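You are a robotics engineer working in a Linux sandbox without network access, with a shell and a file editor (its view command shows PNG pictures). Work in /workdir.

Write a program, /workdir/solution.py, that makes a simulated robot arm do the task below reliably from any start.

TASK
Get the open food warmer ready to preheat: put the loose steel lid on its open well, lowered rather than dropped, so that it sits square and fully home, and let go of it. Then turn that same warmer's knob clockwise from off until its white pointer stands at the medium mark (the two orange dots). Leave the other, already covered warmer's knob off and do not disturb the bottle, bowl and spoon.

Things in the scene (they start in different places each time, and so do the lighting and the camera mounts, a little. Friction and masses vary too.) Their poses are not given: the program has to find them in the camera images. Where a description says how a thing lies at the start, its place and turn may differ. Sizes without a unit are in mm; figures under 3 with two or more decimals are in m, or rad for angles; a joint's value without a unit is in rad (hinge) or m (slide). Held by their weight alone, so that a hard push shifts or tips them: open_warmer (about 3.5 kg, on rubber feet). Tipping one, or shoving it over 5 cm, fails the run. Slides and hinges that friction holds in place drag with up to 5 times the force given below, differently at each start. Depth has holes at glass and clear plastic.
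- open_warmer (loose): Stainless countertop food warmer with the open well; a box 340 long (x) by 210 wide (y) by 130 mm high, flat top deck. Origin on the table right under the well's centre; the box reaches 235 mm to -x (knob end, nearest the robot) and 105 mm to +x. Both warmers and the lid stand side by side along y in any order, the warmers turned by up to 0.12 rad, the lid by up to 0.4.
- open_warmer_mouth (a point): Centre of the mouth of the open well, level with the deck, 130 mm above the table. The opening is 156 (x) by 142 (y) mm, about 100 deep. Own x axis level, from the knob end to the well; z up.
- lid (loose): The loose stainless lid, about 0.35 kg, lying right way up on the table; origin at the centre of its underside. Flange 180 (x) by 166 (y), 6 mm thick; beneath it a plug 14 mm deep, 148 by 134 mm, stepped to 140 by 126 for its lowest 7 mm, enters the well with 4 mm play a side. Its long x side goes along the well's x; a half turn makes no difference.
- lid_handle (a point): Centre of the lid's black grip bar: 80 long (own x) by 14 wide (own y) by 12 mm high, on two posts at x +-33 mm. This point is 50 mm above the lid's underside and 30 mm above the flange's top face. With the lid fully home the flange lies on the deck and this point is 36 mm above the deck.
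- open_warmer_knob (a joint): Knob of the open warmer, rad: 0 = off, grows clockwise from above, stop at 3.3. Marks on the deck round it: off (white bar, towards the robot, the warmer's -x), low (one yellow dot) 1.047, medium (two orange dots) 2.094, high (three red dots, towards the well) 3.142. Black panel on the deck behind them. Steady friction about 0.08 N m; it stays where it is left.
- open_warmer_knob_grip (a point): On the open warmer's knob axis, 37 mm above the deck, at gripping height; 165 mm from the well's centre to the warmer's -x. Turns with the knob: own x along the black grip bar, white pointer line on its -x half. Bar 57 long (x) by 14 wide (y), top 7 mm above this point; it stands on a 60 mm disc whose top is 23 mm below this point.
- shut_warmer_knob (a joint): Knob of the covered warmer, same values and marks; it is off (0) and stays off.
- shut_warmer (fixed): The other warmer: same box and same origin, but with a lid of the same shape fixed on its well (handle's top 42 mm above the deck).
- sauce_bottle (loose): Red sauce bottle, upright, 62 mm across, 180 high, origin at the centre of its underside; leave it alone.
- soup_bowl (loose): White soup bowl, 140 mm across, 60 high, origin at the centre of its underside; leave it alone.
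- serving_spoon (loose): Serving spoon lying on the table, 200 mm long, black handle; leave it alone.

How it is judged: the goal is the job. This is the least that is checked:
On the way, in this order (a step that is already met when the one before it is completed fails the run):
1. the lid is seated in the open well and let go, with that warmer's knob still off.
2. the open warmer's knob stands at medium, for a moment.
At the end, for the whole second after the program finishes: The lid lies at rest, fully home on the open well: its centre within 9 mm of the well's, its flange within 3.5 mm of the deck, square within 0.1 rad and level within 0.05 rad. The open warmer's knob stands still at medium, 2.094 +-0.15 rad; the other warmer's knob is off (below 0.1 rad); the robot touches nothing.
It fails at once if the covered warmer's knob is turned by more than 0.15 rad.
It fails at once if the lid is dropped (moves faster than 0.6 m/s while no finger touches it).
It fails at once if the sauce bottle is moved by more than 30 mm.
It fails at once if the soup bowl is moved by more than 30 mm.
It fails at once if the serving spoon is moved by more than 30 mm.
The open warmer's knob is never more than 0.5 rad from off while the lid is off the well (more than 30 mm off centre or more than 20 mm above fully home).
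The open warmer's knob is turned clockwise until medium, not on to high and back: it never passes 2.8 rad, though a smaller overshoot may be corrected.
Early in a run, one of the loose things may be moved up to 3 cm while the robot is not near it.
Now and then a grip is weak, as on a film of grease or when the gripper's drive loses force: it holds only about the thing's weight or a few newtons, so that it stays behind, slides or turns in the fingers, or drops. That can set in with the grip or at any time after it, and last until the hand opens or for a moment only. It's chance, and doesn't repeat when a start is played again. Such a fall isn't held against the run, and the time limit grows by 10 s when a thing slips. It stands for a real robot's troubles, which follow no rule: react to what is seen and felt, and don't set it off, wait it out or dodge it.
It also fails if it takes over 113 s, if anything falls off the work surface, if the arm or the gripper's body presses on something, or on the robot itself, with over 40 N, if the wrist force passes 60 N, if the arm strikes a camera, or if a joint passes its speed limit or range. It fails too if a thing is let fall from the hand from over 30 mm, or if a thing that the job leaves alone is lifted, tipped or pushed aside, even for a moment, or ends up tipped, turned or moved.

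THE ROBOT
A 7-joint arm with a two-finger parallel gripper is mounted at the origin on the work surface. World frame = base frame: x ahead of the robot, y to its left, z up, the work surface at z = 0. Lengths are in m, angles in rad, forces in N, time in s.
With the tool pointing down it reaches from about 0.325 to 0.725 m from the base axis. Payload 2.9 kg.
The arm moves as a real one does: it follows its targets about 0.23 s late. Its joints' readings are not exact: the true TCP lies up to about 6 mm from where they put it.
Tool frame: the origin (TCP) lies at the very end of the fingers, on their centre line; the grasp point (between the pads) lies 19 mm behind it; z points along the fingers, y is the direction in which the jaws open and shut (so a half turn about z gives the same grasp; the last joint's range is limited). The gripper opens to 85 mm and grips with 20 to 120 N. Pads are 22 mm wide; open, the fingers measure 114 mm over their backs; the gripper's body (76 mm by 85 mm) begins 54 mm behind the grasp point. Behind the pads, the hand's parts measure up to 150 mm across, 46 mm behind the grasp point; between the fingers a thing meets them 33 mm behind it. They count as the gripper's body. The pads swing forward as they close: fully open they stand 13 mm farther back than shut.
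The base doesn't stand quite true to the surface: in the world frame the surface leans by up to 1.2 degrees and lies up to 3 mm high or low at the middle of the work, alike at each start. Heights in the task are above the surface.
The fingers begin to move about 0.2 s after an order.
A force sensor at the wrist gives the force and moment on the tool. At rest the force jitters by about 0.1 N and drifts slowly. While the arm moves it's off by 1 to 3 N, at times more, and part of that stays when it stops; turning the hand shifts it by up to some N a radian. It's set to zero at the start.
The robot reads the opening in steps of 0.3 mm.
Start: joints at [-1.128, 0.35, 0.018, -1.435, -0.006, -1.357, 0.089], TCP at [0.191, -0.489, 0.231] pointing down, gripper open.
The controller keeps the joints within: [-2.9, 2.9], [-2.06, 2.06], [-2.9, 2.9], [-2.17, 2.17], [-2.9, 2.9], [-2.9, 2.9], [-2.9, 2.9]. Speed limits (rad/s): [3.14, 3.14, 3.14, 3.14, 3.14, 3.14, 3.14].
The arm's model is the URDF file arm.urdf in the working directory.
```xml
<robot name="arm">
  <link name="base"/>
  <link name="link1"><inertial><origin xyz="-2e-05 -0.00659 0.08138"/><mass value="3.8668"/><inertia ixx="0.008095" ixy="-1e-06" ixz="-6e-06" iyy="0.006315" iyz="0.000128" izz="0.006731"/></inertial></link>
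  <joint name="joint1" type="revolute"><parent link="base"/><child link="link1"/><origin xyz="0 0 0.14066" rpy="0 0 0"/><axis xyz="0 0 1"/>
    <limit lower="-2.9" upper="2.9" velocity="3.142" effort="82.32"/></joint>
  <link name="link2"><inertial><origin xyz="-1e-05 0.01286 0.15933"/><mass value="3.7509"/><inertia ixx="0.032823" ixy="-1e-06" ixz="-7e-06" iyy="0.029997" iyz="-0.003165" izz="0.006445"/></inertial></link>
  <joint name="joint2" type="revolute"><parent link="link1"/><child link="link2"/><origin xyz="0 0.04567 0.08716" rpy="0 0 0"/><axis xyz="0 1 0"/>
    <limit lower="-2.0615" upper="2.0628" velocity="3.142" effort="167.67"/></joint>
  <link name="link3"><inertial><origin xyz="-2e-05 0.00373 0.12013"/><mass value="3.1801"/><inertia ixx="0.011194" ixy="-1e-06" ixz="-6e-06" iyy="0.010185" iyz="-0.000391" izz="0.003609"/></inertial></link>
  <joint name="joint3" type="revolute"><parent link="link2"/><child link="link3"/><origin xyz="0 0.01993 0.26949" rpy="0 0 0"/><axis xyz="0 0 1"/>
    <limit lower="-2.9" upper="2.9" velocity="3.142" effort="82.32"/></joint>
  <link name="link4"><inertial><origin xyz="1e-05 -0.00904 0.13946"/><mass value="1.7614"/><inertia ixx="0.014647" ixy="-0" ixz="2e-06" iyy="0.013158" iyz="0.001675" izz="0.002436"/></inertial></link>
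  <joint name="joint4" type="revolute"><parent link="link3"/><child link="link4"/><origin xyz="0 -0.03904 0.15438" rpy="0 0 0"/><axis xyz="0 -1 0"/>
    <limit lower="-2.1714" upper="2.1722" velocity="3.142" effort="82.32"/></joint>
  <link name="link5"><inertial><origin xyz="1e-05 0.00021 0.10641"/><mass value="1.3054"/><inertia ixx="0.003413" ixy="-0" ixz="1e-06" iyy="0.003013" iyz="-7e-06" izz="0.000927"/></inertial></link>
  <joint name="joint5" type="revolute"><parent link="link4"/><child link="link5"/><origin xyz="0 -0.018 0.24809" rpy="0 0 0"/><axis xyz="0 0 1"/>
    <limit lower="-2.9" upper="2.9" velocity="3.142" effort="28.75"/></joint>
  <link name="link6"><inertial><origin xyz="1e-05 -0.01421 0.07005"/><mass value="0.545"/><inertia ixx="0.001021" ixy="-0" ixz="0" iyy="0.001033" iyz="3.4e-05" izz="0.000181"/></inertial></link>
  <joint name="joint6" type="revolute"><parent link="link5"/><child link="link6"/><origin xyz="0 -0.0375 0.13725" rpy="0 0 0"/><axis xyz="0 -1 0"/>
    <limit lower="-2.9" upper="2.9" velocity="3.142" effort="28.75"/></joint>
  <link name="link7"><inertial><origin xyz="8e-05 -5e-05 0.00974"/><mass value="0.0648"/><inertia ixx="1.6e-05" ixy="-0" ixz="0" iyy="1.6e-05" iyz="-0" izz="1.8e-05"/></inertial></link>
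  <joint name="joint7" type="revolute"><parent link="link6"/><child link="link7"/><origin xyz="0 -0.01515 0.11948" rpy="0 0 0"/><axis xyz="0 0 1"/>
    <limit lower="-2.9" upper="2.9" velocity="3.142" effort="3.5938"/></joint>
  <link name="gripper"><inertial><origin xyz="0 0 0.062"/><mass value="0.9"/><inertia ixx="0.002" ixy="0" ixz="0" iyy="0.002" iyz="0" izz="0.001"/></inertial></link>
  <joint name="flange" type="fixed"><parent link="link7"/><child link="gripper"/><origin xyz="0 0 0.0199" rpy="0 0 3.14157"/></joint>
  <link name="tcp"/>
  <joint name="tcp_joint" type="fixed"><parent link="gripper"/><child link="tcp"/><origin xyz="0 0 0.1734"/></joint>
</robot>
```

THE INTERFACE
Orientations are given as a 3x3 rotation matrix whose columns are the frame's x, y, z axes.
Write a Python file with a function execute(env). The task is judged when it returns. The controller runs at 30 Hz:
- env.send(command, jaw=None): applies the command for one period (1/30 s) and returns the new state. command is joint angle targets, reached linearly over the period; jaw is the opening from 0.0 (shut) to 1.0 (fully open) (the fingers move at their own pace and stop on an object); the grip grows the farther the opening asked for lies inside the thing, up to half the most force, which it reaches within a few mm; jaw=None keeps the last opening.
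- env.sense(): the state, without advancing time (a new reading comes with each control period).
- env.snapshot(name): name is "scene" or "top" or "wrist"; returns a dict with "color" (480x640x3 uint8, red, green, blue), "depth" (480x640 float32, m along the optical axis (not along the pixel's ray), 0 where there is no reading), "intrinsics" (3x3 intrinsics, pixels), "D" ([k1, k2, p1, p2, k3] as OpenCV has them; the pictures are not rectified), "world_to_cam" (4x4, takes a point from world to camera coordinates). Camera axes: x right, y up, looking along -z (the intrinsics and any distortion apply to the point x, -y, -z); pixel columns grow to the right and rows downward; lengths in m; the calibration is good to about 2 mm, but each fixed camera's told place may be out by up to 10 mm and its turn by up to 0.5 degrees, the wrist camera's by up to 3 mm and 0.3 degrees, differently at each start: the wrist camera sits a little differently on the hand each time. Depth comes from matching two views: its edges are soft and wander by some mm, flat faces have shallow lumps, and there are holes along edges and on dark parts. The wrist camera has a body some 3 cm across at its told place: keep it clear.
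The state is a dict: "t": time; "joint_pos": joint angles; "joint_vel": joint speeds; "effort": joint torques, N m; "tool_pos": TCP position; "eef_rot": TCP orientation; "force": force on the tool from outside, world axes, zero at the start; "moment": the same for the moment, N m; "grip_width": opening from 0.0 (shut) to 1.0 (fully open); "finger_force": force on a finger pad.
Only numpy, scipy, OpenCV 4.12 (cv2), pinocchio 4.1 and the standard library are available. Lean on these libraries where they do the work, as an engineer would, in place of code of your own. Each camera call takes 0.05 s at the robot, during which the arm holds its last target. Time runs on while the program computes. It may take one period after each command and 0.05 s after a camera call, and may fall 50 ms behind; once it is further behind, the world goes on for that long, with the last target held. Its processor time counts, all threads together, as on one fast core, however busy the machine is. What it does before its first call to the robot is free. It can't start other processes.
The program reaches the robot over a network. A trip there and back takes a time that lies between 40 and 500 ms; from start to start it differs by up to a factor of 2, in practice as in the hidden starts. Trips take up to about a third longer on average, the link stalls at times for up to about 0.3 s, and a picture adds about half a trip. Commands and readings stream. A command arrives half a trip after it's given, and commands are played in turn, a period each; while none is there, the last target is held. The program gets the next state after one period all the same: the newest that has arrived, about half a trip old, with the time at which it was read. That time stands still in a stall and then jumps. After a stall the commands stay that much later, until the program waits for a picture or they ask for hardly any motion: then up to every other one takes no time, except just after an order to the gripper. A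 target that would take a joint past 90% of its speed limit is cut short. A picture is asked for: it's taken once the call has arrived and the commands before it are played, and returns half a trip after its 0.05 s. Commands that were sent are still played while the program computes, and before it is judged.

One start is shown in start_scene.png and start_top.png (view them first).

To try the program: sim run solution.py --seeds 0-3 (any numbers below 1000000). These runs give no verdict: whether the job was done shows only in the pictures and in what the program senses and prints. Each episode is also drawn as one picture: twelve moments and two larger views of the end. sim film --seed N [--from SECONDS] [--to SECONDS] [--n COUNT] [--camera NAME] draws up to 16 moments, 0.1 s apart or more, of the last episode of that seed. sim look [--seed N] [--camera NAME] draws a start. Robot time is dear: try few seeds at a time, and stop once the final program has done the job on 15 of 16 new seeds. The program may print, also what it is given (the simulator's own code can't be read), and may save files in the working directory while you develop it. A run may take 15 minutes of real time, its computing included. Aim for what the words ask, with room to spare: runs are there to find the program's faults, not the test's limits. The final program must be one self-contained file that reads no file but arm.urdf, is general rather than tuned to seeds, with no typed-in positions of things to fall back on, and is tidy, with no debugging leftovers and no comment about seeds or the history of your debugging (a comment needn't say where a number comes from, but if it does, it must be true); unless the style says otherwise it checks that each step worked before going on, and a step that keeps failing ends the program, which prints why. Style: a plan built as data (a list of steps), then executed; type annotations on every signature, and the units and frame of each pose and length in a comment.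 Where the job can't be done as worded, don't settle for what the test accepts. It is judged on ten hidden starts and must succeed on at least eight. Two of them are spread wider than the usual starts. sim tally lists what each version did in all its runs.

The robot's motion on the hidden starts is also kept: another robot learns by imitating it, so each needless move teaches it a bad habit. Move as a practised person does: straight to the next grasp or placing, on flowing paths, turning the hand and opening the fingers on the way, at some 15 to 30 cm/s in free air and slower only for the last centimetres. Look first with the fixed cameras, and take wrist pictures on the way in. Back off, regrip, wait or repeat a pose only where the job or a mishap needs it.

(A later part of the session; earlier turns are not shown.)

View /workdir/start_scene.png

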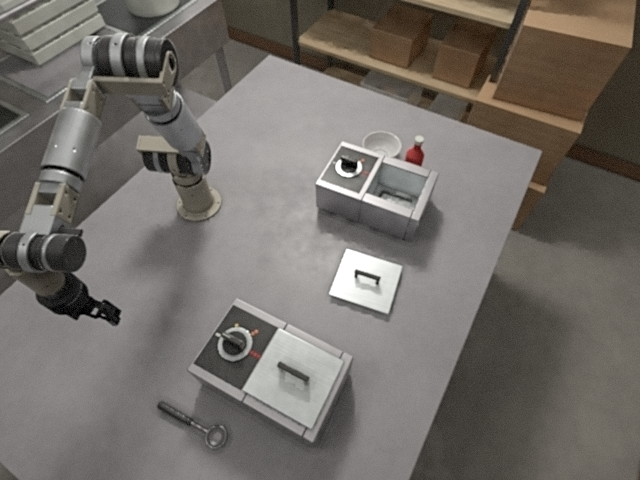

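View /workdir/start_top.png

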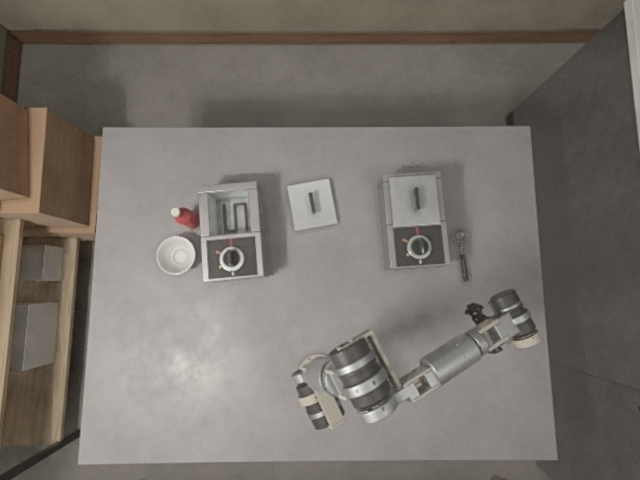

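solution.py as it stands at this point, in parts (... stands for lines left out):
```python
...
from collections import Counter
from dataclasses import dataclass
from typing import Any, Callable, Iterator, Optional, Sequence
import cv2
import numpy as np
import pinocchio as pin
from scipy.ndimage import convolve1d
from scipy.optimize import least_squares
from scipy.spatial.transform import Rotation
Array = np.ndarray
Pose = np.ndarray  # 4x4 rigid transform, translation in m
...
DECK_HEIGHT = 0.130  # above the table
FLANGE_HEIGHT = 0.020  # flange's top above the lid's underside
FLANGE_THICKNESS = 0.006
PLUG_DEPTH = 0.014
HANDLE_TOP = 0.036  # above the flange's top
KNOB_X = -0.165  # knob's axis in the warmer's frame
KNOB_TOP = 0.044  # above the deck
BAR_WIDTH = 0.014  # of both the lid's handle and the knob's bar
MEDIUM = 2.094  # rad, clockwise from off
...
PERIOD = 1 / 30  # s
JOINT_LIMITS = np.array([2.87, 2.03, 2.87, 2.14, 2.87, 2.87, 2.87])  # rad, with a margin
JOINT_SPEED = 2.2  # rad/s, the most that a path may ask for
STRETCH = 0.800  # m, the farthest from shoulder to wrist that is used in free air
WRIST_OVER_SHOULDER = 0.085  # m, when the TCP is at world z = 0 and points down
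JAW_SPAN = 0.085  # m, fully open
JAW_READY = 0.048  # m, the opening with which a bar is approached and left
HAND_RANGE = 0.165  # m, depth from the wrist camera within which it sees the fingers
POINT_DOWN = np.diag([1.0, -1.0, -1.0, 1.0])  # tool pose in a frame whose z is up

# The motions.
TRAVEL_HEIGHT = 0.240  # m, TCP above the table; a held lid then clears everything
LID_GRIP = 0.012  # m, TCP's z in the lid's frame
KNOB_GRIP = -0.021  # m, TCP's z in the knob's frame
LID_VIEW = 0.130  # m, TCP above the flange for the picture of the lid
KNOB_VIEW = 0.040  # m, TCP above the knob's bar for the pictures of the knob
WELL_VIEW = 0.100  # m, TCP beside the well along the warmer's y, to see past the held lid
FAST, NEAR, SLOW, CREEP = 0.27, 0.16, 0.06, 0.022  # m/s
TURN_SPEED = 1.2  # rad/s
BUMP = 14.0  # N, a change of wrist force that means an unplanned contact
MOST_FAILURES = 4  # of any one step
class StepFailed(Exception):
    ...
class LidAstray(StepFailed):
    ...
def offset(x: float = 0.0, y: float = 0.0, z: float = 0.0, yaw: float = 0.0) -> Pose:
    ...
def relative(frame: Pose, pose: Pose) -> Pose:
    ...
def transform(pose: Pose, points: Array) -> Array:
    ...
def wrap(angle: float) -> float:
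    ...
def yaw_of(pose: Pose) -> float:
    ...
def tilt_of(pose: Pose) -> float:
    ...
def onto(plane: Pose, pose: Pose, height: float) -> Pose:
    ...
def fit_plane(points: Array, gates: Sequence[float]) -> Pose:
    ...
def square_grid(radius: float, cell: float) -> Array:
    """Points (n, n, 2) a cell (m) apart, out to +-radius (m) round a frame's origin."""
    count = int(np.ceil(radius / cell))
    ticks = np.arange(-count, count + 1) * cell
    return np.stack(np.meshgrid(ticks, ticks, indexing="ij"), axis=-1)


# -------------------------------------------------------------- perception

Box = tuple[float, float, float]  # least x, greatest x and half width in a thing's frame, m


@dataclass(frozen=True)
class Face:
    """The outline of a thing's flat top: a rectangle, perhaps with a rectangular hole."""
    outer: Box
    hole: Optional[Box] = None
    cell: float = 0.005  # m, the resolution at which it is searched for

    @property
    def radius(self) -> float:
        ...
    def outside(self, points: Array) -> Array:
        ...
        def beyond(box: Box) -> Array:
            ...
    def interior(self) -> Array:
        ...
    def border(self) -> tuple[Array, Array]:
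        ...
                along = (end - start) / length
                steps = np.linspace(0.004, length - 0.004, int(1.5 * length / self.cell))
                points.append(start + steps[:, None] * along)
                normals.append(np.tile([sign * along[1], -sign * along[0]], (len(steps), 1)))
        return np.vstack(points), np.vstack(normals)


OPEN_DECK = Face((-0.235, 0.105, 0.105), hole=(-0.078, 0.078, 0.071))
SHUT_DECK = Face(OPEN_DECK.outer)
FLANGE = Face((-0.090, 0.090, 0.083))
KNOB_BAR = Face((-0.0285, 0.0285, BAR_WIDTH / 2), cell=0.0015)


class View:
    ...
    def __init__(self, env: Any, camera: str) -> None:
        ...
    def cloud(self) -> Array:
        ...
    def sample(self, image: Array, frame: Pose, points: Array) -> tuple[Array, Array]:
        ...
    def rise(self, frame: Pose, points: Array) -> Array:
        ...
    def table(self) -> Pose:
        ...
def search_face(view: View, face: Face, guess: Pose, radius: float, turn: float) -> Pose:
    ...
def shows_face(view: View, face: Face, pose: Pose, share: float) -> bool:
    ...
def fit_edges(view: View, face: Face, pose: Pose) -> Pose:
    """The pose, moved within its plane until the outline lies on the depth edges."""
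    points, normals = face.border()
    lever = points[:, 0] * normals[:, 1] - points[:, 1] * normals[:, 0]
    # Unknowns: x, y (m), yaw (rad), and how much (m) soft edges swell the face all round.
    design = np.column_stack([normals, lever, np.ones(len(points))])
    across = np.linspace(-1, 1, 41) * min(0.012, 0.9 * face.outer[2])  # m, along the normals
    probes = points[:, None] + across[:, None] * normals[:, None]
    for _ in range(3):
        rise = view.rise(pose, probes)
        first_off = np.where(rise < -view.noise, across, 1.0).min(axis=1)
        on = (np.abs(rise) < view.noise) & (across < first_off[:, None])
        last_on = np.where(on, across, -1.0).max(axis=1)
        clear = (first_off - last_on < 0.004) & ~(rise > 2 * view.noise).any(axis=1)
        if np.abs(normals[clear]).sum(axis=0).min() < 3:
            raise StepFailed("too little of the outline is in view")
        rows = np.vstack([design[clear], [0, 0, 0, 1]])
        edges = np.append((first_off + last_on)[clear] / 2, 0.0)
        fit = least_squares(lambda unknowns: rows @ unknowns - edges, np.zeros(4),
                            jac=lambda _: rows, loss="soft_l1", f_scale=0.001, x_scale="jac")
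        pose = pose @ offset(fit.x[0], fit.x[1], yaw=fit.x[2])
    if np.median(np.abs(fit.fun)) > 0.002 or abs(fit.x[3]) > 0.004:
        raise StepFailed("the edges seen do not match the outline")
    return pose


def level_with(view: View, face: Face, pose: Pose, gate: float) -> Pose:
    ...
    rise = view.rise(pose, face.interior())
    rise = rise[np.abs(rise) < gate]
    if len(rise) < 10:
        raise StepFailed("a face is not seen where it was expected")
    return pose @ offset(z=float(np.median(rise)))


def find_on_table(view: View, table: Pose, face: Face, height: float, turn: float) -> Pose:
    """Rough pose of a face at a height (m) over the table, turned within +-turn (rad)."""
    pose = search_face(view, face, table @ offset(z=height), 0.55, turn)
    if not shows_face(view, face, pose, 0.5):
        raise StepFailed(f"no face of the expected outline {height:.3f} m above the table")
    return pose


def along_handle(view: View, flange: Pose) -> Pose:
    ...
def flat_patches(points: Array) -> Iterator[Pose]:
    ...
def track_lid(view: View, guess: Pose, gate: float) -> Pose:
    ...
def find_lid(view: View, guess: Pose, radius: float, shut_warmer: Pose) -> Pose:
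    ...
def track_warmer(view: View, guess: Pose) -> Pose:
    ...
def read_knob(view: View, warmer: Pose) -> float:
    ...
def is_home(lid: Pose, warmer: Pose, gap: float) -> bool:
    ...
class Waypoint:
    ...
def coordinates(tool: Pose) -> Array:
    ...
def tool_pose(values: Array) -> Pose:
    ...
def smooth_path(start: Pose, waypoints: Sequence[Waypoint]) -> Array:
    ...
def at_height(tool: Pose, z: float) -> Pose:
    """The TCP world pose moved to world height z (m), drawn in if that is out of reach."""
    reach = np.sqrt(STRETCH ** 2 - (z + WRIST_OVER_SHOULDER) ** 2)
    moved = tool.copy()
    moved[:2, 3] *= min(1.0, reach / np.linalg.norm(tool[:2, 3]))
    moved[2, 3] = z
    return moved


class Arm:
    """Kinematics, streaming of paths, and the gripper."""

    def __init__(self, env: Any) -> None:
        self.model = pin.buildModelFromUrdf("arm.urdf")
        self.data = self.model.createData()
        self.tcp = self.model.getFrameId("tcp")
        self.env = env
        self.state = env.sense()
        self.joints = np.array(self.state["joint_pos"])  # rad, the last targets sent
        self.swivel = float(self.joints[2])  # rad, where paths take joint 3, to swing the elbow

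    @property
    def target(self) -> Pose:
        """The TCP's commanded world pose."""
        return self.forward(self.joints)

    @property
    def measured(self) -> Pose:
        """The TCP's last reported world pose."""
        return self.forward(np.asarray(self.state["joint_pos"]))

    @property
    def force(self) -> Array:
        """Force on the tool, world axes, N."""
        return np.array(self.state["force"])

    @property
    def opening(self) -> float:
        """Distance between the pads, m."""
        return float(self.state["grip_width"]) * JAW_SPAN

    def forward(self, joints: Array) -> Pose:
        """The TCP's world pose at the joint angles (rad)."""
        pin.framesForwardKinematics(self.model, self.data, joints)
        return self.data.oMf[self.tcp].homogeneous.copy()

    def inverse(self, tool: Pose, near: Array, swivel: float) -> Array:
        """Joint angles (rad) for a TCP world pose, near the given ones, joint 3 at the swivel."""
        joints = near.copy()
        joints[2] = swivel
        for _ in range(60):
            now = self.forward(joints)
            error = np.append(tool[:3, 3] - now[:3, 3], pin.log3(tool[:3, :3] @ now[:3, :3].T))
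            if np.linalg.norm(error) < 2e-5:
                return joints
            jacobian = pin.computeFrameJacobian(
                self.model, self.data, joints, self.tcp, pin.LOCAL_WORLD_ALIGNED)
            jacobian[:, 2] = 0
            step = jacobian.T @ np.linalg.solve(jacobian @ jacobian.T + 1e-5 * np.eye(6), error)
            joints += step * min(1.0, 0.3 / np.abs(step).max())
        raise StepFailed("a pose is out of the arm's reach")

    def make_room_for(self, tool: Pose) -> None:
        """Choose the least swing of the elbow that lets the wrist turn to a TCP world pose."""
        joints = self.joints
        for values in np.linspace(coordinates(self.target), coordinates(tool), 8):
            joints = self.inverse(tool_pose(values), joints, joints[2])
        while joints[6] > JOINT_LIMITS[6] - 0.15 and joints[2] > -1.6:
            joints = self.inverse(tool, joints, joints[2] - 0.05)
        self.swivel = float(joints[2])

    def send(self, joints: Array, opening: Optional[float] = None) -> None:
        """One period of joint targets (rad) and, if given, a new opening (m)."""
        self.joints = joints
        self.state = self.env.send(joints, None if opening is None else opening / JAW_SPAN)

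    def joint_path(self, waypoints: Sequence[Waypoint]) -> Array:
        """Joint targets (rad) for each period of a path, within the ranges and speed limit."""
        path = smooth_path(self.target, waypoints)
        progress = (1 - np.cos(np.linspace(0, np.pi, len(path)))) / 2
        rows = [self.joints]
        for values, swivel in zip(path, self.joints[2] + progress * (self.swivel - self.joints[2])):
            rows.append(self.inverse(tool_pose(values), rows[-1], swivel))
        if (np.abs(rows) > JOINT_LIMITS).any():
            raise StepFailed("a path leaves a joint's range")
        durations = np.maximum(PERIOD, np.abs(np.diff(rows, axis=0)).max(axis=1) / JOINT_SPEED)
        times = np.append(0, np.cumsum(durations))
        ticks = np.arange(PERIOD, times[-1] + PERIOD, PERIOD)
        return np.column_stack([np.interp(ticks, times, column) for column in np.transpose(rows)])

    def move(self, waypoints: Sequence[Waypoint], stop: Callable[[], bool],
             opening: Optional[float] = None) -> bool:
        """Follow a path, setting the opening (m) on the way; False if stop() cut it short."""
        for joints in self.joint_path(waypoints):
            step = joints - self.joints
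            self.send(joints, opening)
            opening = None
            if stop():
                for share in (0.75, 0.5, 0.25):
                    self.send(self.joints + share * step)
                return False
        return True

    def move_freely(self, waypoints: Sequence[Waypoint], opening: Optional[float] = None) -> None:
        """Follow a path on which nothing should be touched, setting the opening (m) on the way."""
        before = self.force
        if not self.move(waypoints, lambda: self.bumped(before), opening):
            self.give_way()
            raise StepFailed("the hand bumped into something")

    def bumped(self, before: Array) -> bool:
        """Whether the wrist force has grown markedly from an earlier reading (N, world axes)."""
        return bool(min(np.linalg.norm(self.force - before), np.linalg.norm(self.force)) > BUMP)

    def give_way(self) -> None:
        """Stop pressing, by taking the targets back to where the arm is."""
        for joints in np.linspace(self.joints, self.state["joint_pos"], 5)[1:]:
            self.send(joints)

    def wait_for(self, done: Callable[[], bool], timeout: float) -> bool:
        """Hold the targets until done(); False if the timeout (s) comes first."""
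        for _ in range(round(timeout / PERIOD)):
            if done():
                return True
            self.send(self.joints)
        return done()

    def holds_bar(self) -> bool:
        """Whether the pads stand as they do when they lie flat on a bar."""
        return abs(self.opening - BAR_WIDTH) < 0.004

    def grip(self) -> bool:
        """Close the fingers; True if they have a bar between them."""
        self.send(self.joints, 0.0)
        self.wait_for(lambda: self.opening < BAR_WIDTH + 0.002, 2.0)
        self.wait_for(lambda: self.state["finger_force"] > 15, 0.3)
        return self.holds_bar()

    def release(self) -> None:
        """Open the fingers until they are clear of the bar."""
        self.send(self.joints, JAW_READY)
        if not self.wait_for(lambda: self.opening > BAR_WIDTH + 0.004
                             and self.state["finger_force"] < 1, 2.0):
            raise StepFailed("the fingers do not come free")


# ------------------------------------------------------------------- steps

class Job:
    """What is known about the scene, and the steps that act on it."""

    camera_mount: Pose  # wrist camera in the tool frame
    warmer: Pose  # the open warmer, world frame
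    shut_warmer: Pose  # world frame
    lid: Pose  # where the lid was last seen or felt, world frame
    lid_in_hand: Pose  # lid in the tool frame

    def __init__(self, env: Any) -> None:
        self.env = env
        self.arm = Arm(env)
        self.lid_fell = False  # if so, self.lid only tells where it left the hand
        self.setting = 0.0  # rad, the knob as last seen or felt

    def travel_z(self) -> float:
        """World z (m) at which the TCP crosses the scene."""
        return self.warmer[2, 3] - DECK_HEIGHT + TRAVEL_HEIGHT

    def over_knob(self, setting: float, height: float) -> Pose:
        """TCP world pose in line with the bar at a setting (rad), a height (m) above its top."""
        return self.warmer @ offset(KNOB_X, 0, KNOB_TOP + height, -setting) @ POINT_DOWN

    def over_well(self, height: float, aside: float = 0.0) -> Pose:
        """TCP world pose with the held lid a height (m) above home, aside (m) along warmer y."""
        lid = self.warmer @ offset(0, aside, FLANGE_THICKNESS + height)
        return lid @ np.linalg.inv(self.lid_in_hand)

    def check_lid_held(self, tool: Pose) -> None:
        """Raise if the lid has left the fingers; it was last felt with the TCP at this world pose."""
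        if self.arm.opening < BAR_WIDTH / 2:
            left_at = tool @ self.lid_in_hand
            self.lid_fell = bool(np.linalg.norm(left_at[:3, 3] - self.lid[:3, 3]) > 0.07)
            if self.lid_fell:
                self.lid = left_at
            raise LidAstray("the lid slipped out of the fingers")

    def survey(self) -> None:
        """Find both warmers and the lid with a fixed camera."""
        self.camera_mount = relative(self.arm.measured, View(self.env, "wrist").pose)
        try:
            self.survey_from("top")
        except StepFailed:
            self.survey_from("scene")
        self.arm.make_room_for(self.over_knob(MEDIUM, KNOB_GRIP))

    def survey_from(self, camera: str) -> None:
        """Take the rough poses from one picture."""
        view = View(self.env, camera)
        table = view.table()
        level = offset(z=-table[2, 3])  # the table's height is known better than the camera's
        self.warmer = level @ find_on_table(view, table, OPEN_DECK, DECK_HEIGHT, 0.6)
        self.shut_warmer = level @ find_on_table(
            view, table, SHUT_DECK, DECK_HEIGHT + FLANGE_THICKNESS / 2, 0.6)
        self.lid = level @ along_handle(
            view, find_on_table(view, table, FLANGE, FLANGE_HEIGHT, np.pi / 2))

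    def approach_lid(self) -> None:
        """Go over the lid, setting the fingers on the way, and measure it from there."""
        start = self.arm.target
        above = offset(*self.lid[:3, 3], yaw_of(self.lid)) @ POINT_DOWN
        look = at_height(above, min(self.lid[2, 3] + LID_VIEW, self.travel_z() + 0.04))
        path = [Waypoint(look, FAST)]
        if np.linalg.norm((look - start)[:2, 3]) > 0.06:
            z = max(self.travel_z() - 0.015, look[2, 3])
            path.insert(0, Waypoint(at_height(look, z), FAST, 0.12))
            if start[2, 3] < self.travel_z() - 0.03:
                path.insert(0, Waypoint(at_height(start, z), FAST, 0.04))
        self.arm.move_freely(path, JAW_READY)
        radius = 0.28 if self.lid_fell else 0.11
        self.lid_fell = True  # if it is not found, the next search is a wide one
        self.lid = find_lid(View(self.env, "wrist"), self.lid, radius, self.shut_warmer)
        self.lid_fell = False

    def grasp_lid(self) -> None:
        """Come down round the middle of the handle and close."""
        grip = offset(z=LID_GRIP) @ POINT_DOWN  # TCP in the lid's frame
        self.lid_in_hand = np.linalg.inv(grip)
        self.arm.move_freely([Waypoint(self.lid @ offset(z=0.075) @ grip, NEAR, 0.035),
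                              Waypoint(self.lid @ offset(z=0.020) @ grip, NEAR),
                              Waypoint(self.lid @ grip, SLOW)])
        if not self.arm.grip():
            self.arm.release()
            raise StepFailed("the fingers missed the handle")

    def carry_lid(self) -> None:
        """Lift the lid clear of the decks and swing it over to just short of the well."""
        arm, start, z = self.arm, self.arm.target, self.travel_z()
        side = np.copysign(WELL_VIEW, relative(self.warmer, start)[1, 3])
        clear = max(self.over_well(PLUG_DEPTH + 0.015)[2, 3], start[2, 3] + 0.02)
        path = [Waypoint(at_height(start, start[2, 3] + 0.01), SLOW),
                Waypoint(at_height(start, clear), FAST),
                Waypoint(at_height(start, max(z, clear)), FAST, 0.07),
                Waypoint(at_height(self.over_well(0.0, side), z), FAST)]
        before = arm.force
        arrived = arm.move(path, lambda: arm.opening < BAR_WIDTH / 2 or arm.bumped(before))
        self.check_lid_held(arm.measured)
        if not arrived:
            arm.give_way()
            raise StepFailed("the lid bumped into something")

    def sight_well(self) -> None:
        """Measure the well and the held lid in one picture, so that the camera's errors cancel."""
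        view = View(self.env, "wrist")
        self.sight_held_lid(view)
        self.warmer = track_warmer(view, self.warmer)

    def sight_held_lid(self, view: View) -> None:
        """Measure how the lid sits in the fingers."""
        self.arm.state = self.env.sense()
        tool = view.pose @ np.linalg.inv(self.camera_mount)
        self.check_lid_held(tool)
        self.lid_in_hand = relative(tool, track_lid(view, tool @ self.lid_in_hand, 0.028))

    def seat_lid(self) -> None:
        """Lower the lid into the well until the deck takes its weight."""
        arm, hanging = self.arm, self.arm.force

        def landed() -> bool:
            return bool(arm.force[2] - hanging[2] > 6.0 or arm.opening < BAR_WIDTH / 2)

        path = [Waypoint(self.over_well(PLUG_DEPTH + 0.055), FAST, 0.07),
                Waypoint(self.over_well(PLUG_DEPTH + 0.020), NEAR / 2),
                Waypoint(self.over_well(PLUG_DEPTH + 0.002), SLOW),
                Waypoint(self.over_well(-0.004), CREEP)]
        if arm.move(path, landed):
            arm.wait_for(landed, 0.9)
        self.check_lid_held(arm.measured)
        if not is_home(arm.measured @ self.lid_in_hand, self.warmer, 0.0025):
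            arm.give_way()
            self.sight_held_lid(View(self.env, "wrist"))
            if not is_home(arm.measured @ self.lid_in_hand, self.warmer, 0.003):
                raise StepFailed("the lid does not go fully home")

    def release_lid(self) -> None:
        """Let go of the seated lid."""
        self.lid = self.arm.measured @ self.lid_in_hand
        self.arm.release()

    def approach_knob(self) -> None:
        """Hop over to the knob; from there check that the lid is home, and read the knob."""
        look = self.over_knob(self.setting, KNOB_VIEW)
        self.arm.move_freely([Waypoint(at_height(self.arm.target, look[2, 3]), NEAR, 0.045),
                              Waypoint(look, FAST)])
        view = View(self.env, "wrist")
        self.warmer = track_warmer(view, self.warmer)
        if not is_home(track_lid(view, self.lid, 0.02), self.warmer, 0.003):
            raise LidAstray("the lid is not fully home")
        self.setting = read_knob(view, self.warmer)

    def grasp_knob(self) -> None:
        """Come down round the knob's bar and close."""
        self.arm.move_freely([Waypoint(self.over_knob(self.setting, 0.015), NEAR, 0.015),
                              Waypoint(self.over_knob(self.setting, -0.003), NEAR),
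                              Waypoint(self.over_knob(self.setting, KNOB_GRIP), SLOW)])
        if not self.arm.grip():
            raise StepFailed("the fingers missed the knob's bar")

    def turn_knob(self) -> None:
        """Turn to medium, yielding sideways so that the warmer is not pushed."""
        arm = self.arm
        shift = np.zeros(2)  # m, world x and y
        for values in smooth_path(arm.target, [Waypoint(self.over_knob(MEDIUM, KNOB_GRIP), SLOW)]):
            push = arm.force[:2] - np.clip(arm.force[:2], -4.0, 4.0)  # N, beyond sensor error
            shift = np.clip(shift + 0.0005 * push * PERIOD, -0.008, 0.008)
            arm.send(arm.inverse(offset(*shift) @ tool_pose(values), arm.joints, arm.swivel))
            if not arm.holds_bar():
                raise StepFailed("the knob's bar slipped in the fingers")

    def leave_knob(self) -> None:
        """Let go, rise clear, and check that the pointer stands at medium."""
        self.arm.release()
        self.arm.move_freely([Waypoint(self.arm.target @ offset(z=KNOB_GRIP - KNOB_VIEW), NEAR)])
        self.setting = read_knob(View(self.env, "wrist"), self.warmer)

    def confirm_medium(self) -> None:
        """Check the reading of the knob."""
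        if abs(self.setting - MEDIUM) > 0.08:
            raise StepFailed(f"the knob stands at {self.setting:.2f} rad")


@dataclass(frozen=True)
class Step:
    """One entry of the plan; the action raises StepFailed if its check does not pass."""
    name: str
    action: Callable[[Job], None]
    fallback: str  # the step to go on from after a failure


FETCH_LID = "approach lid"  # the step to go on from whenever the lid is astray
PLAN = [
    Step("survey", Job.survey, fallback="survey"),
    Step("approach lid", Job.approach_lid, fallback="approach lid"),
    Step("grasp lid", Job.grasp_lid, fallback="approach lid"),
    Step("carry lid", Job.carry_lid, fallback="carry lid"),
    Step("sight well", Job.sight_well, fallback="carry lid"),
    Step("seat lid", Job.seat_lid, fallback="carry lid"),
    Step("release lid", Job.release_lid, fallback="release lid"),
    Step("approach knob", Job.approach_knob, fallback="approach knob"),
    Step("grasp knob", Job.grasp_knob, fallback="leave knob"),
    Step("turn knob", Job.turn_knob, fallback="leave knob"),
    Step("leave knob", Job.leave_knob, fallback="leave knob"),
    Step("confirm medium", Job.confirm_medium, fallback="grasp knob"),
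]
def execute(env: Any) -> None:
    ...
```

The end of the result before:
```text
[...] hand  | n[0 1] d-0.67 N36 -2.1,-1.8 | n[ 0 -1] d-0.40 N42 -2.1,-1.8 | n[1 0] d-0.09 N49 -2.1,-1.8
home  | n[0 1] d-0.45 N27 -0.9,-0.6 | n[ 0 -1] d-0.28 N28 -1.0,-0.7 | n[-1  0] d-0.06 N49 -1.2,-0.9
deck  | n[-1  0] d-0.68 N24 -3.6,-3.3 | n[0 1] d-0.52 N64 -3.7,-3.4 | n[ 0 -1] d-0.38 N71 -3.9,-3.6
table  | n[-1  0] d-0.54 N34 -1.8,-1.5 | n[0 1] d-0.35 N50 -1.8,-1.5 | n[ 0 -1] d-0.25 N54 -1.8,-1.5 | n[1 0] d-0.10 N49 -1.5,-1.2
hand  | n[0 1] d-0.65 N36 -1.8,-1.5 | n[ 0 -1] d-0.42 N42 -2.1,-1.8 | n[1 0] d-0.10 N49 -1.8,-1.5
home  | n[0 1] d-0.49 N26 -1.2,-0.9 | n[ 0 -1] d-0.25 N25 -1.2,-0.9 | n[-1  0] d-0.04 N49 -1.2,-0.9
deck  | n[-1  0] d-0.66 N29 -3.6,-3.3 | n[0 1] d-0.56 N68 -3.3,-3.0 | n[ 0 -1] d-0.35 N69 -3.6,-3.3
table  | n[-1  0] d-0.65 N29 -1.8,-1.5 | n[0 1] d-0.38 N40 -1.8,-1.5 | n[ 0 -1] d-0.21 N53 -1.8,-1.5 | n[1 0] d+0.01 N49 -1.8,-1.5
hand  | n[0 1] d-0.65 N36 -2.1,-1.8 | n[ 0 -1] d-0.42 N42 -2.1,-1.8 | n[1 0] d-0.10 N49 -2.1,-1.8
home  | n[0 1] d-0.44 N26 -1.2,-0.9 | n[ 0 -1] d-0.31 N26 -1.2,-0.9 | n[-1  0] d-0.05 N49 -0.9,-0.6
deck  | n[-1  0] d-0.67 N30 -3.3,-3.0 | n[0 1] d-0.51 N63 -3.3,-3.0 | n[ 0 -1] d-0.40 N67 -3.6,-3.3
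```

```bash
cd /workdir; cat > ed.py <<'E'
def edit(*pairs):
    s=open('solution.py').read()
    for a,b in pairs:
        assert s.count(a)==1,(s.count(a),a)
        s=s.replace(a,b)
    open('solution.py','w').write(s)
E
python3 - <<'E'
from ed import edit
edit(
('''    cell: float = 0.005  # m, the resolution at which it is searched for
''','''    cell: float = 0.005  # m, the resolution at which it is searched for
    bevel: float = 0.001  # m, how far an edge seen at 45 degrees seems shifted to the camera
'''),
('hole=(-0.078, 0.078, 0.071))','hole=(-0.078, 0.078, 0.071), bevel=0.004)'),
('''        rows = np.vstack([design[clear], [0, 0, 0, 1]])
        edges = np.append((first_off + last_on)[clear] / 2, 0.0)
''','''        camera = relative(pose, view.pose)[:3, 3]
        slant = np.sum((camera[:2] - points) * normals, axis=1) / camera[2]
        edges = (first_off + last_on) / 2 - face.bevel * slant
        # A last row holds the swell near its usual value when few edges are in view.
        rows = np.vstack([design[clear], [0, 0, 0, 2]])
        edges = np.append(edges[clear], 2 * USUAL_SWELL)
'''),
('''POINT_DOWN = np''','''USUAL_SWELL = -0.0013  # m, by which soft depth edges widen a face in the wrist pictures
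POINT_DOWN = np'''),
('relative(self.warmer, start)[1, 3])','relative(self.warmer, self.lid_start)[1, 3])'),
('''    lid_in_hand: Pose  #''','''    lid_start: Pose  # where the lid lay at first, world frame
    lid_in_hand: Pose  #'''),
('''        self.arm.make_room_for(''','''        self.lid_start = self.lid
        self.arm.make_room_for('''),
('''        """Turn to medium, yielding sideways so that the warmer is not pushed."""
        arm = self.arm
        shift = np.zeros(2)  # m, world x and y
''','''        """Turn to medium, yielding to the knob's axis so that the warmer is not pushed."""
        arm = self.arm
        shift = np.zeros(3)  # m, world axes
'''),
('arm.force[:2] - np.clip(arm.force[:2], -4.0, 4.0)','arm.force - np.clip(arm.force, -3.0, 3.0)'),
('''                raise StepFailed("the knob's bar slipped in the fingers")
''','''                raise StepFailed("the knob's bar slipped in the fingers")
        if not arm.wait_for(lambda: abs(yaw_of(relative(arm.target, arm.measured))) < 0.1, 1.5):
            raise StepFailed("the knob does not follow")
'''),
('''    def approach_lid(self) -> None:
        """Go over the lid, setting the fingers on the way, and measure it from there."""
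        start = self.arm.target
        above = offset(*self.lid[:3, 3], yaw_of(self.lid)) @ POINT_DOWN
        look = at_height(above, min(self.lid[2, 3] + LID_VIEW, self.travel_z() + 0.04))
        path = [Waypoint(look, FAST)]
        if np.linalg.norm((look - start)[:2, 3]) > 0.06:
            z = max(self.travel_z() - 0.015, look[2, 3])
            path.insert(0, Waypoint(at_height(look, z), FAST, 0.12))
            if start[2, 3] < self.travel_z() - 0.03:
                path.insert(0, Waypoint(at_height(start, z), FAST, 0.04))
        self.arm.move_freely(path, JAW_READY)
        radius = 0.28 if self.lid_fell else 0.11
        self.lid_fell = True  # if it is not found, the next search is a wide one
        self.lid = find_lid(View(self.env, "wrist"), self.lid, radius, self.shut_warmer)
        self.lid_fell = False
''','''    def go_over_lid(self, z: float) -> None:
        """Bring the empty hand to world height z (m) over the lid, setting the fingers on the way."""
        start = self.arm.target
        goal = at_height(offset(*self.lid[:3, 3], yaw_of(self.lid)) @ POINT_DOWN, z)
        path = [Waypoint(goal, FAST)]
        if np.linalg.norm((goal - start)[:2, 3]) > 0.04:
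            crossing = max(self.travel_z() - 0.015, z)
            path.insert(0, Waypoint(at_height(goal, crossing), FAST, 0.12))
            if start[2, 3] < self.travel_z() - 0.03:
                path.insert(0, Waypoint(at_height(start, crossing), FAST, 0.04))
        self.arm.move_freely(path, JAW_READY)

    def search_for_lid(self) -> None:
        """Find a lid that has fallen: from above where it was lost, else with a fixed camera."""
        if not self.lid_lost:
            return
        self.go_over_lid(self.travel_z() + 0.04)
        try:
            self.lid = find_lid(View(self.env, "wrist"), self.lid, 0.28, self.shut_warmer)
        except StepFailed:
            self.with_fixed_camera(self.spot_lid)
        self.lid_lost = False

    def approach_lid(self) -> None:
        """Come in over the lid and measure it from there."""
        self.go_over_lid(min(self.lid[2, 3] + LID_VIEW, self.travel_z() + 0.04))
        try:
            self.lid = find_lid(View(self.env, "wrist"), self.lid, 0.11, self.shut_warmer)
        except StepFailed:
            self.lid_lost = True
            raise
'''),
('''        try:
            self.survey_from("top")
        except StepFailed:
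            self.survey_from("scene")
''','''        self.with_fixed_camera(self.spot_everything)
'''),
('''    def survey_from(self, camera: str) -> None:
        """Take the rough poses from one picture."""
        view = View(self.env, camera)
        table = view.table()
        level = offset(z=-table[2, 3])  # the table's height is known better than the camera's
        self.warmer = level @ find_on_table(view, table, OPEN_DECK, DECK_HEIGHT, 0.6)
        self.shut_warmer = level @ find_on_table(
            view, table, SHUT_DECK, DECK_HEIGHT + FLANGE_THICKNESS / 2, 0.6)
        self.lid = level @ along_handle(
            view, find_on_table(view, table, FLANGE, FLANGE_HEIGHT, np.pi / 2))
''','''    def with_fixed_camera(self, spot: Callable[[View], None]) -> None:
        """Look with the top camera, or with the scene camera if that shows too little."""
        try:
            spot(View(self.env, "top"))
        except StepFailed:
            spot(View(self.env, "scene"))

    def spot_everything(self, view: View) -> None:
        """Take the rough poses of the warmers and the lid from a fixed camera's picture."""
        self.warmer = find_on_table(view, OPEN_DECK, DECK_HEIGHT, 0.6)
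        self.shut_warmer = find_on_table(view, SHUT_DECK, DECK_HEIGHT + FLANGE_THICKNESS / 2, 0.6)
        self.spot_lid(view)

    def spot_lid(self, view: View) -> None:
        """Take the lid's rough pose from a fixed camera's picture."""
        self.lid = along_handle(view, find_on_table(view, FLANGE, FLANGE_HEIGHT, np.pi / 2))
'''),
('''def find_on_table(view: View, table: Pose, face''','''def find_on_table(view: View, face'''),
('search_face(view, face, table @ offset','search_face(view, face, view.table() @ offset'),
('''    def travel_z(self) -> float:
        """World z (m) at which the TCP crosses the scene."""
        return self.warmer[2, 3] - DECK_HEIGHT + TRAVEL_HEIGHT

''',''),
('''TRAVEL_HEIGHT = 0.240  # m, TCP above the table; a held lid then clears everything
''','''EMPTY_Z = 0.225  # m, TCP's world z at which the empty hand clears everything
CARRY_Z = 0.245  # m, TCP's world z at which a held lid clears everything
SEARCH_Z = 0.280  # m, TCP's world z for a wide wrist picture
'''),
('max(self.travel_z() - 0.015, z)','max(EMPTY_Z, z)'),('self.travel_z() - 0.03','EMPTY_Z - 0.015'),
('go_over_lid(self.travel_z() + 0.04)','go_over_lid(SEARCH_Z)'),('LID_VIEW, self.travel_z() + 0.04','LID_VIEW, SEARCH_Z'),
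('arm, start, z = self.arm, self.arm.target, self.travel_z()','arm, start = self.arm, self.arm.target'),
('max(z, clear))','max(CARRY_Z, clear))'),('side), z), FAST','side), CARRY_Z), FAST'),
('self.lid_fell = False  # if so, self.lid only tells where it left the hand','self.lid_lost = False  # if so, self.lid only tells where to start looking'),
('self.lid_fell = bool','self.lid_lost = bool'),('if self.lid_fell:','if self.lid_lost:'),
('FETCH_LID = "approach lid"','FETCH_LID = "search for lid if lost"'),
('''    Step("approach lid", Job.approach_lid, fallback="approach lid"),''','''    Step(FETCH_LID, Job.search_for_lid, fallback=FETCH_LID),
    Step("approach lid", Job.approach_lid, fallback=FETCH_LID),'''),
)
E
cat solution.py tail.py > dev.py; sim run dev.py --seeds 2-9 | grep -v "confirm\|drawn"
```

```text
seed 2: ran (24.52 s, 0.12 s of it while the program computed)
  peaks (forces smoothed over 0.04 s; joint_speed as a share of its limit): {'wrist_N': 13.57, 'joint_speed': 0.39}
  printed:
      0.7 survey         F= 0.1 w=85.0 ff=0 k=0.000 [ 0.5849  0.3885  0.1427 -0.1     0.0109] [ 0.53   -0.1803  0.0265  0.9326  0.0109]
      0.7 search for lid if lost F= 0.1 w=85.0 ff=0 k=0.000
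      3.4 approach lid   F= 2.9 w=47.9 ff=0 k=0.000 [ 0.5165 -0.189   0.0221  0.947   0.0061]
      5.5 grasp lid      F= 2.1 w=12.8 ff=60 k=0.000
      6.4 carry lid      F= 3.5 w= 0.0 ff=0 k=0.000
    'carry lid' failed: the lid slipped out of the fingers; going on from 'search for lid if lost'.
      6.4 search for lid if lost F= 0.7 w= 0.0 ff=0 k=0.000
      7.3 approach lid   F= 1.8 w=23.1 ff=0 k=0.000 [ 0.5143 -0.1883  0.0221  0.9448  0.0055]
      9.4 grasp lid      F= 4.0 w=12.8 ff=61 k=0.000
     12.4 carry lid      F= 6.8 w=12.8 ff=60 k=0.000
     12.8 sight well     F= 4.6 w=12.8 ff=60 k=0.000 [ 0.5878  0.4134  0.1387 -0.1017  0.0081] [ 0.     -0.0002  0.0124  0.0038  3.1414]
          home? [-0.0001  0.0001  0.0005  0.0003  0.0008]
     15.2 seat lid       F= 5.7 w=12.8 ff=61 k=0.000
     15.7 release lid    F=14.2 w=21.1 ff=0 k=0.000
          home? [-0.0014 -0.0002 -0.0005  0.0051  0.0046]
     17.4 approach knob  F= 2.8 w=47.9 ff=0 k=-0.003 [ 0.588   0.4135  0.1397 -0.1011  0.0101]
     19.1 grasp knob     F= 5.0 w=12.5 ff=62 k=-0.003
     21.5 turn knob      F=12.9 w=12.5 ff=61 k=-0.003
     23.1 leave knob     F=11.4 w=47.9 ff=0 k=2.083
    Done: the lid is home and the knob stands at 2.08 rad.
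    id 87181736
seed 3: ran (21.76 s, 0.1 s of it while the program computed)
  peaks (forces smoothed over 0.04 s; joint_speed as a share of its limit): {'wrist_N': 13.22, 'joint_speed': 0.39}
  printed:
      0.8 survey         F= 0.1 w=85.0 ff=0 k=0.000 [ 0.6005 -0.0105  0.1295  0.05    0.0057] [0.6001 0.2699 0.0206 0.0491 0.0057]
      0.8 search for lid if lost F= 0.1 w=85.0 ff=0 k=0.000
      5.0 approach lid   F= 2.7 w=47.9 ff=0 k=0.000 [0.5808 0.2734 0.0274 0.0168 0.0097]
      7.1 grasp lid      F= 3.1 w=12.8 ff=60 k=0.000
      9.1 carry lid      F= 6.7 w=12.8 ff=60 k=0.000
      9.5 sight well     F= 4.6 w=12.8 ff=60 k=0.000 [ 0.5996 -0.0055  0.1352  0.019   0.0092] [ 0.0003 -0.0006  0.012  -0.0007  3.1385]
          home? [-0.     -0.0004 -0.0002 -0.0004  0.0006]
     12.0 seat lid       F= 5.3 w=12.8 ff=61 k=0.000
     12.6 release lid    F=13.1 w=21.1 ff=0 k=0.000
          home? [ 0.0011 -0.0017 -0.0008  0.0008  0.0017]
     14.4 approach knob  F= 2.1 w=47.9 ff=0 k=-0.012 [ 0.5982 -0.0041  0.1352  0.0175  0.009 ]
     16.1 grasp knob     F= 4.2 w=12.5 ff=62 k=-0.012
     18.6 turn knob      F=10.7 w=12.5 ff=61 k=-0.012
     20.3 leave knob     F= 6.3 w=47.9 ff=0 k=2.085
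    Done: the lid is home and the knob stands at 2.08 rad.
    id 93431227
seed 4: ran (20.42 s, 0.1 s of it while the program computed)
  peaks (forces smoothed over 0.04 s; joint_speed as a share of its limit): {'wrist_N': 13.1, 'joint_speed': 0.39}
  printed:
      0.7 survey         F= 0.0 w=85.0 ff=0 k=0.000 [ 0.5857  0.2588  0.1247 -0.0999  0.0114] [ 0.5651 -0.3601  0.0087 -0.049   0.0114]
      0.7 search for lid if lost F= 0.0 w=85.0 ff=0 k=0.000
      3.1 approach lid   F= 3.4 w=47.9 ff=0 k=0.000 [ 0.5702 -0.3618  0.0191 -0.0642  0.0059]
      5.2 grasp lid      F= 2.6 w=12.8 ff=60 k=0.000
      8.4 carry lid      F= 6.5 w=12.8 ff=60 k=0.000
      8.8 sight well     F= 4.3 w=12.8 ff=60 k=0.000 [ 0.5909  0.2538  0.1347 -0.0948  0.0102] [ 0.0003 -0.0005  0.0123 -0.0028  3.1403]
          home? [0.     0.     0.     0.0002 0.0007]
     11.2 seat lid       F= 5.6 w=12.8 ff=61 k=0.000
     11.7 release lid    F=13.3 w=21.1 ff=0 k=0.000
          home? [-0.0015  0.0004 -0.0008 -0.0002  0.0019]
     13.4 approach knob  F= 3.8 w=47.9 ff=0 k=0.002 [ 0.592   0.2542  0.135  -0.0989  0.0126]
     15.0 grasp knob     F= 7.3 w=12.8 ff=60 k=0.002
     17.4 turn knob      F= 9.7 w=12.8 ff=60 k=0.002
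     19.0 leave knob     F= 4.0 w=47.9 ff=0 k=2.075
    Done: the lid is home and the knob stands at 2.08 rad.
    id 101428870
seed 5: ran (21.24 s, 0.11 s of it while the program computed)
  peaks (forces smoothed over 0.04 s; joint_speed as a share of its limit): {'wrist_N': 10.59, 'joint_speed': 0.44}
  printed:
      0.9 survey         F= 0.2 w=85.0 ff=0 k=0.000 [ 0.6054 -0.3662  0.1175 -0.05    0.0106] [ 0.645  -0.1201  0.0099 -0.3927  0.0106]
      0.9 search for lid if lost F= 0.2 w=85.0 ff=0 k=0.000
      4.2 approach lid   F= 2.8 w=47.9 ff=0 k=0.000 [ 0.6684 -0.1402  0.0224 -0.3736  0.0047]
      6.4 grasp lid      F= 6.3 w=12.8 ff=60 k=0.000
      8.1 carry lid      F= 6.9 w=12.8 ff=60 k=0.000
      8.6 sight well     F= 4.4 w=12.8 ff=60 k=0.000 [ 0.6081 -0.3683  0.1316 -0.0544  0.003 ] [-0.0001  0.0003  0.0127  0.0021  3.1381]
          home? [ 0.      0.     -0.001   0.0003  0.0005]
     11.2 seat lid       F= 6.1 w=12.8 ff=61 k=0.000
     11.8 release lid    F=10.6 w=21.1 ff=0 k=0.000
          home? [-0.0011 -0.0002 -0.0009  0.0025  0.0008]
     13.7 approach knob  F= 2.5 w=47.9 ff=0 k=-0.014 [ 0.6075 -0.3682  0.1311 -0.0559  0.0027]
     15.5 grasp knob     F= 2.2 w=12.5 ff=61 k=-0.014
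     17.9 turn knob      F= 7.5 w=12.5 ff=62 k=-0.014
     19.8 leave knob     F= 7.5 w=47.9 ff=0 k=2.075
    Done: the lid is home and the knob stands at 2.08 rad.
    id 90562894
seed 6: ran (20.33 s, 0.11 s of it while the program computed)
  peaks (forces smoothed over 0.04 s; joint_speed as a share of its limit): {'wrist_N': 14.18, 'joint_speed': 0.47}
  printed:
      0.8 survey         F= 0.1 w=85.0 ff=0 k=0.000 [ 0.6052 -0.2854  0.1312 -0.05    0.0033] [ 0.595  -0.0201  0.0219 -0.4418  0.0033]
      0.8 search for lid if lost F= 0.1 w=85.0 ff=0 k=0.000
      4.0 approach lid   F= 2.6 w=47.9 ff=0 k=0.000 [ 0.5964 -0.0201  0.025  -0.4574  0.008 ]
      6.1 grasp lid      F= 3.4 w=12.5 ff=60 k=0.000
      7.9 carry lid      F= 5.3 w=12.5 ff=60 k=0.000
      8.3 sight well     F= 3.0 w=12.5 ff=60 k=0.000 [ 0.6057 -0.2827  0.1339 -0.0274  0.0059] [-0.0117  0.0005  0.0121 -0.0097  3.1373]
          home? [ 0.     -0.0001 -0.0001  0.0005  0.0006]
     10.8 seat lid       F= 4.9 w=12.5 ff=61 k=0.000
     11.3 release lid    F=15.0 w=21.1 ff=0 k=0.000
          home? [ 0.0009 -0.0008 -0.0007 -0.0019  0.0014]
     13.1 approach knob  F= 3.0 w=47.9 ff=0 k=-0.012 [ 0.6042 -0.2812  0.1336 -0.0302  0.0055]
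     14.8 grasp knob     F= 3.1 w=12.5 ff=62 k=-0.012
     17.2 turn knob      F=12.1 w=12.5 ff=63 k=-0.012
     18.9 leave knob     F= 9.3 w=47.9 ff=0 k=2.076
    Done: the lid is home and the knob stands at 2.08 rad.
    id 98353398
seed 7: ran (22.56 s, 0.09 s of it while the program computed)
  peaks (forces smoothed over 0.04 s; joint_speed as a share of its limit): {'wrist_N': 12.79, 'joint_speed': 0.39}
  printed:
      0.7 survey         F= 0.2 w=85.0 ff=0 k=0.000 [ 0.5345 -0.3911  0.1275 -0.05    0.0094] [0.5649 0.2648 0.0233 1.2763 0.0094]
      0.7 search for lid if lost F= 0.2 w=85.0 ff=0 k=0.000
      4.8 approach lid   F= 3.4 w=47.9 ff=0 k=0.000 [0.563  0.2596 0.0271 1.2629 0.0067]
      6.8 grasp lid      F= 4.1 w=12.8 ff=52 k=0.000
     10.1 carry lid      F= 6.1 w=12.8 ff=60 k=0.000
     10.4 sight well     F= 4.0 w=12.8 ff=60 k=0.000 [ 0.5572 -0.3877  0.1323 -0.062   0.0042] [ 0.001  -0.0013  0.0122 -0.005   3.1395]
          home? [-0.0001 -0.0002 -0.0004  0.0003  0.0008]
     13.1 seat lid       F= 4.9 w=12.8 ff=61 k=0.000
     13.6 release lid    F=13.4 w=18.6 ff=0 k=0.000
          home? [-0.0002 -0.0012 -0.0009 -0.0041  0.0009]
     15.4 approach knob  F= 2.7 w=47.9 ff=0 k=-0.013 [ 0.5559 -0.3857  0.1315 -0.0636  0.0051]
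     17.1 grasp knob     F= 6.2 w=12.8 ff=47 k=-0.013
     19.5 turn knob      F= 9.5 w=12.5 ff=62 k=-0.013
     21.1 leave knob     F=10.4 w=47.9 ff=0 k=2.072
    Done: the lid is home and the knob stands at 2.07 rad.
    id 98897072
seed 8: ran (20.38 s, 0.17 s of it while the program computed)
  peaks (forces smoothed over 0.04 s; joint_speed as a share of its limit): {'wrist_N': 17.02, 'joint_speed': 0.39}
  printed:
      0.7 survey         F= 0.2 w=85.0 ff=0 k=0.000 [0.5204 0.2538 0.1348 0.05   0.0093] [ 0.5701 -0.0952  0.0216 -1.3744  0.0093]
      0.7 search for lid if lost F= 0.2 w=85.0 ff=0 k=0.000
      3.8 approach lid   F= 2.2 w=47.9 ff=0 k=0.000 [ 0.5855 -0.0873  0.0236 -1.4218  0.0065]
      5.9 grasp lid      F= 1.5 w=12.8 ff=60 k=0.000
      8.4 carry lid      F= 5.8 w=12.8 ff=60 k=0.000
      8.8 sight well     F= 3.6 w=12.8 ff=60 k=0.000 [0.5178 0.2579 0.1367 0.0663 0.0062] [ 0.0004 -0.0017  0.0122  0.0004  3.1404]
          home? [0.     0.     0.0006 0.     0.0005]
     11.2 seat lid       F= 8.6 w=12.8 ff=61 k=0.000
     11.7 release lid    F=16.5 w=18.6 ff=0 k=0.000
          home? [-0.0016  0.0002 -0.0008  0.0005  0.0013]
     13.4 approach knob  F= 3.7 w=47.9 ff=0 k=0.004 [0.5191 0.2576 0.1378 0.0664 0.0087]
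     15.0 grasp knob     F= 8.0 w=12.5 ff=61 k=0.004
     17.4 turn knob      F=15.9 w=12.5 ff=60 k=0.004
     19.0 leave knob     F= 7.1 w=47.9 ff=0 k=2.089
    Done: the lid is home and the knob stands at 2.09 rad.
    id 90409832
seed 9: ran (21.94 s, 0.09 s of it while the program computed)
  peaks (forces smoothed over 0.04 s; joint_speed as a share of its limit): {'wrist_N': 11.99, 'joint_speed': 0.39}
  printed:
      0.6 survey         F= 0.3 w=85.0 ff=0 k=0.000 [ 0.6852 -0.2161  0.1257  0.05    0.0087] [0.645  0.3498 0.0206 0.9326 0.0087]
      0.6 search for lid if lost F= 0.3 w=85.0 ff=0 k=0.000
      5.1 approach lid   F= 2.5 w=47.9 ff=0 k=0.000 [0.6188 0.3633 0.0285 0.9706 0.0117]
      7.1 grasp lid      F= 2.2 w=12.8 ff=52 k=0.000
     10.1 carry lid      F= 8.0 w=12.8 ff=60 k=0.000
     10.4 sight well     F= 4.5 w=12.8 ff=60 k=0.000 [ 0.6756 -0.2232  0.134   0.0633  0.0062] [ 0.0003  0.0007  0.0121 -0.0028  3.1404]
          home? [ 0.0001  0.0002 -0.0007  0.0002  0.0006]
     12.9 seat lid       F= 5.4 w=12.8 ff=61 k=0.000
     13.3 release lid    F=12.3 w=18.6 ff=0 k=0.000
          home? [-0.0001 -0.0007 -0.0008 -0.0097  0.001 ]
     15.0 approach knob  F= 2.3 w=47.9 ff=0 k=-0.002 [ 0.6746 -0.2223  0.134   0.0663  0.0049]
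     16.7 grasp knob     F= 7.8 w=12.8 ff=48 k=-0.002
     19.0 turn knob      F= 6.6 w=12.5 ff=62 k=-0.002
     20.6 leave knob     F= 5.2 w=47.9 ff=0 k=2.083
    Done: the lid is home and the knob stands at 2.08 rad.
    id 100698028
8 run
```

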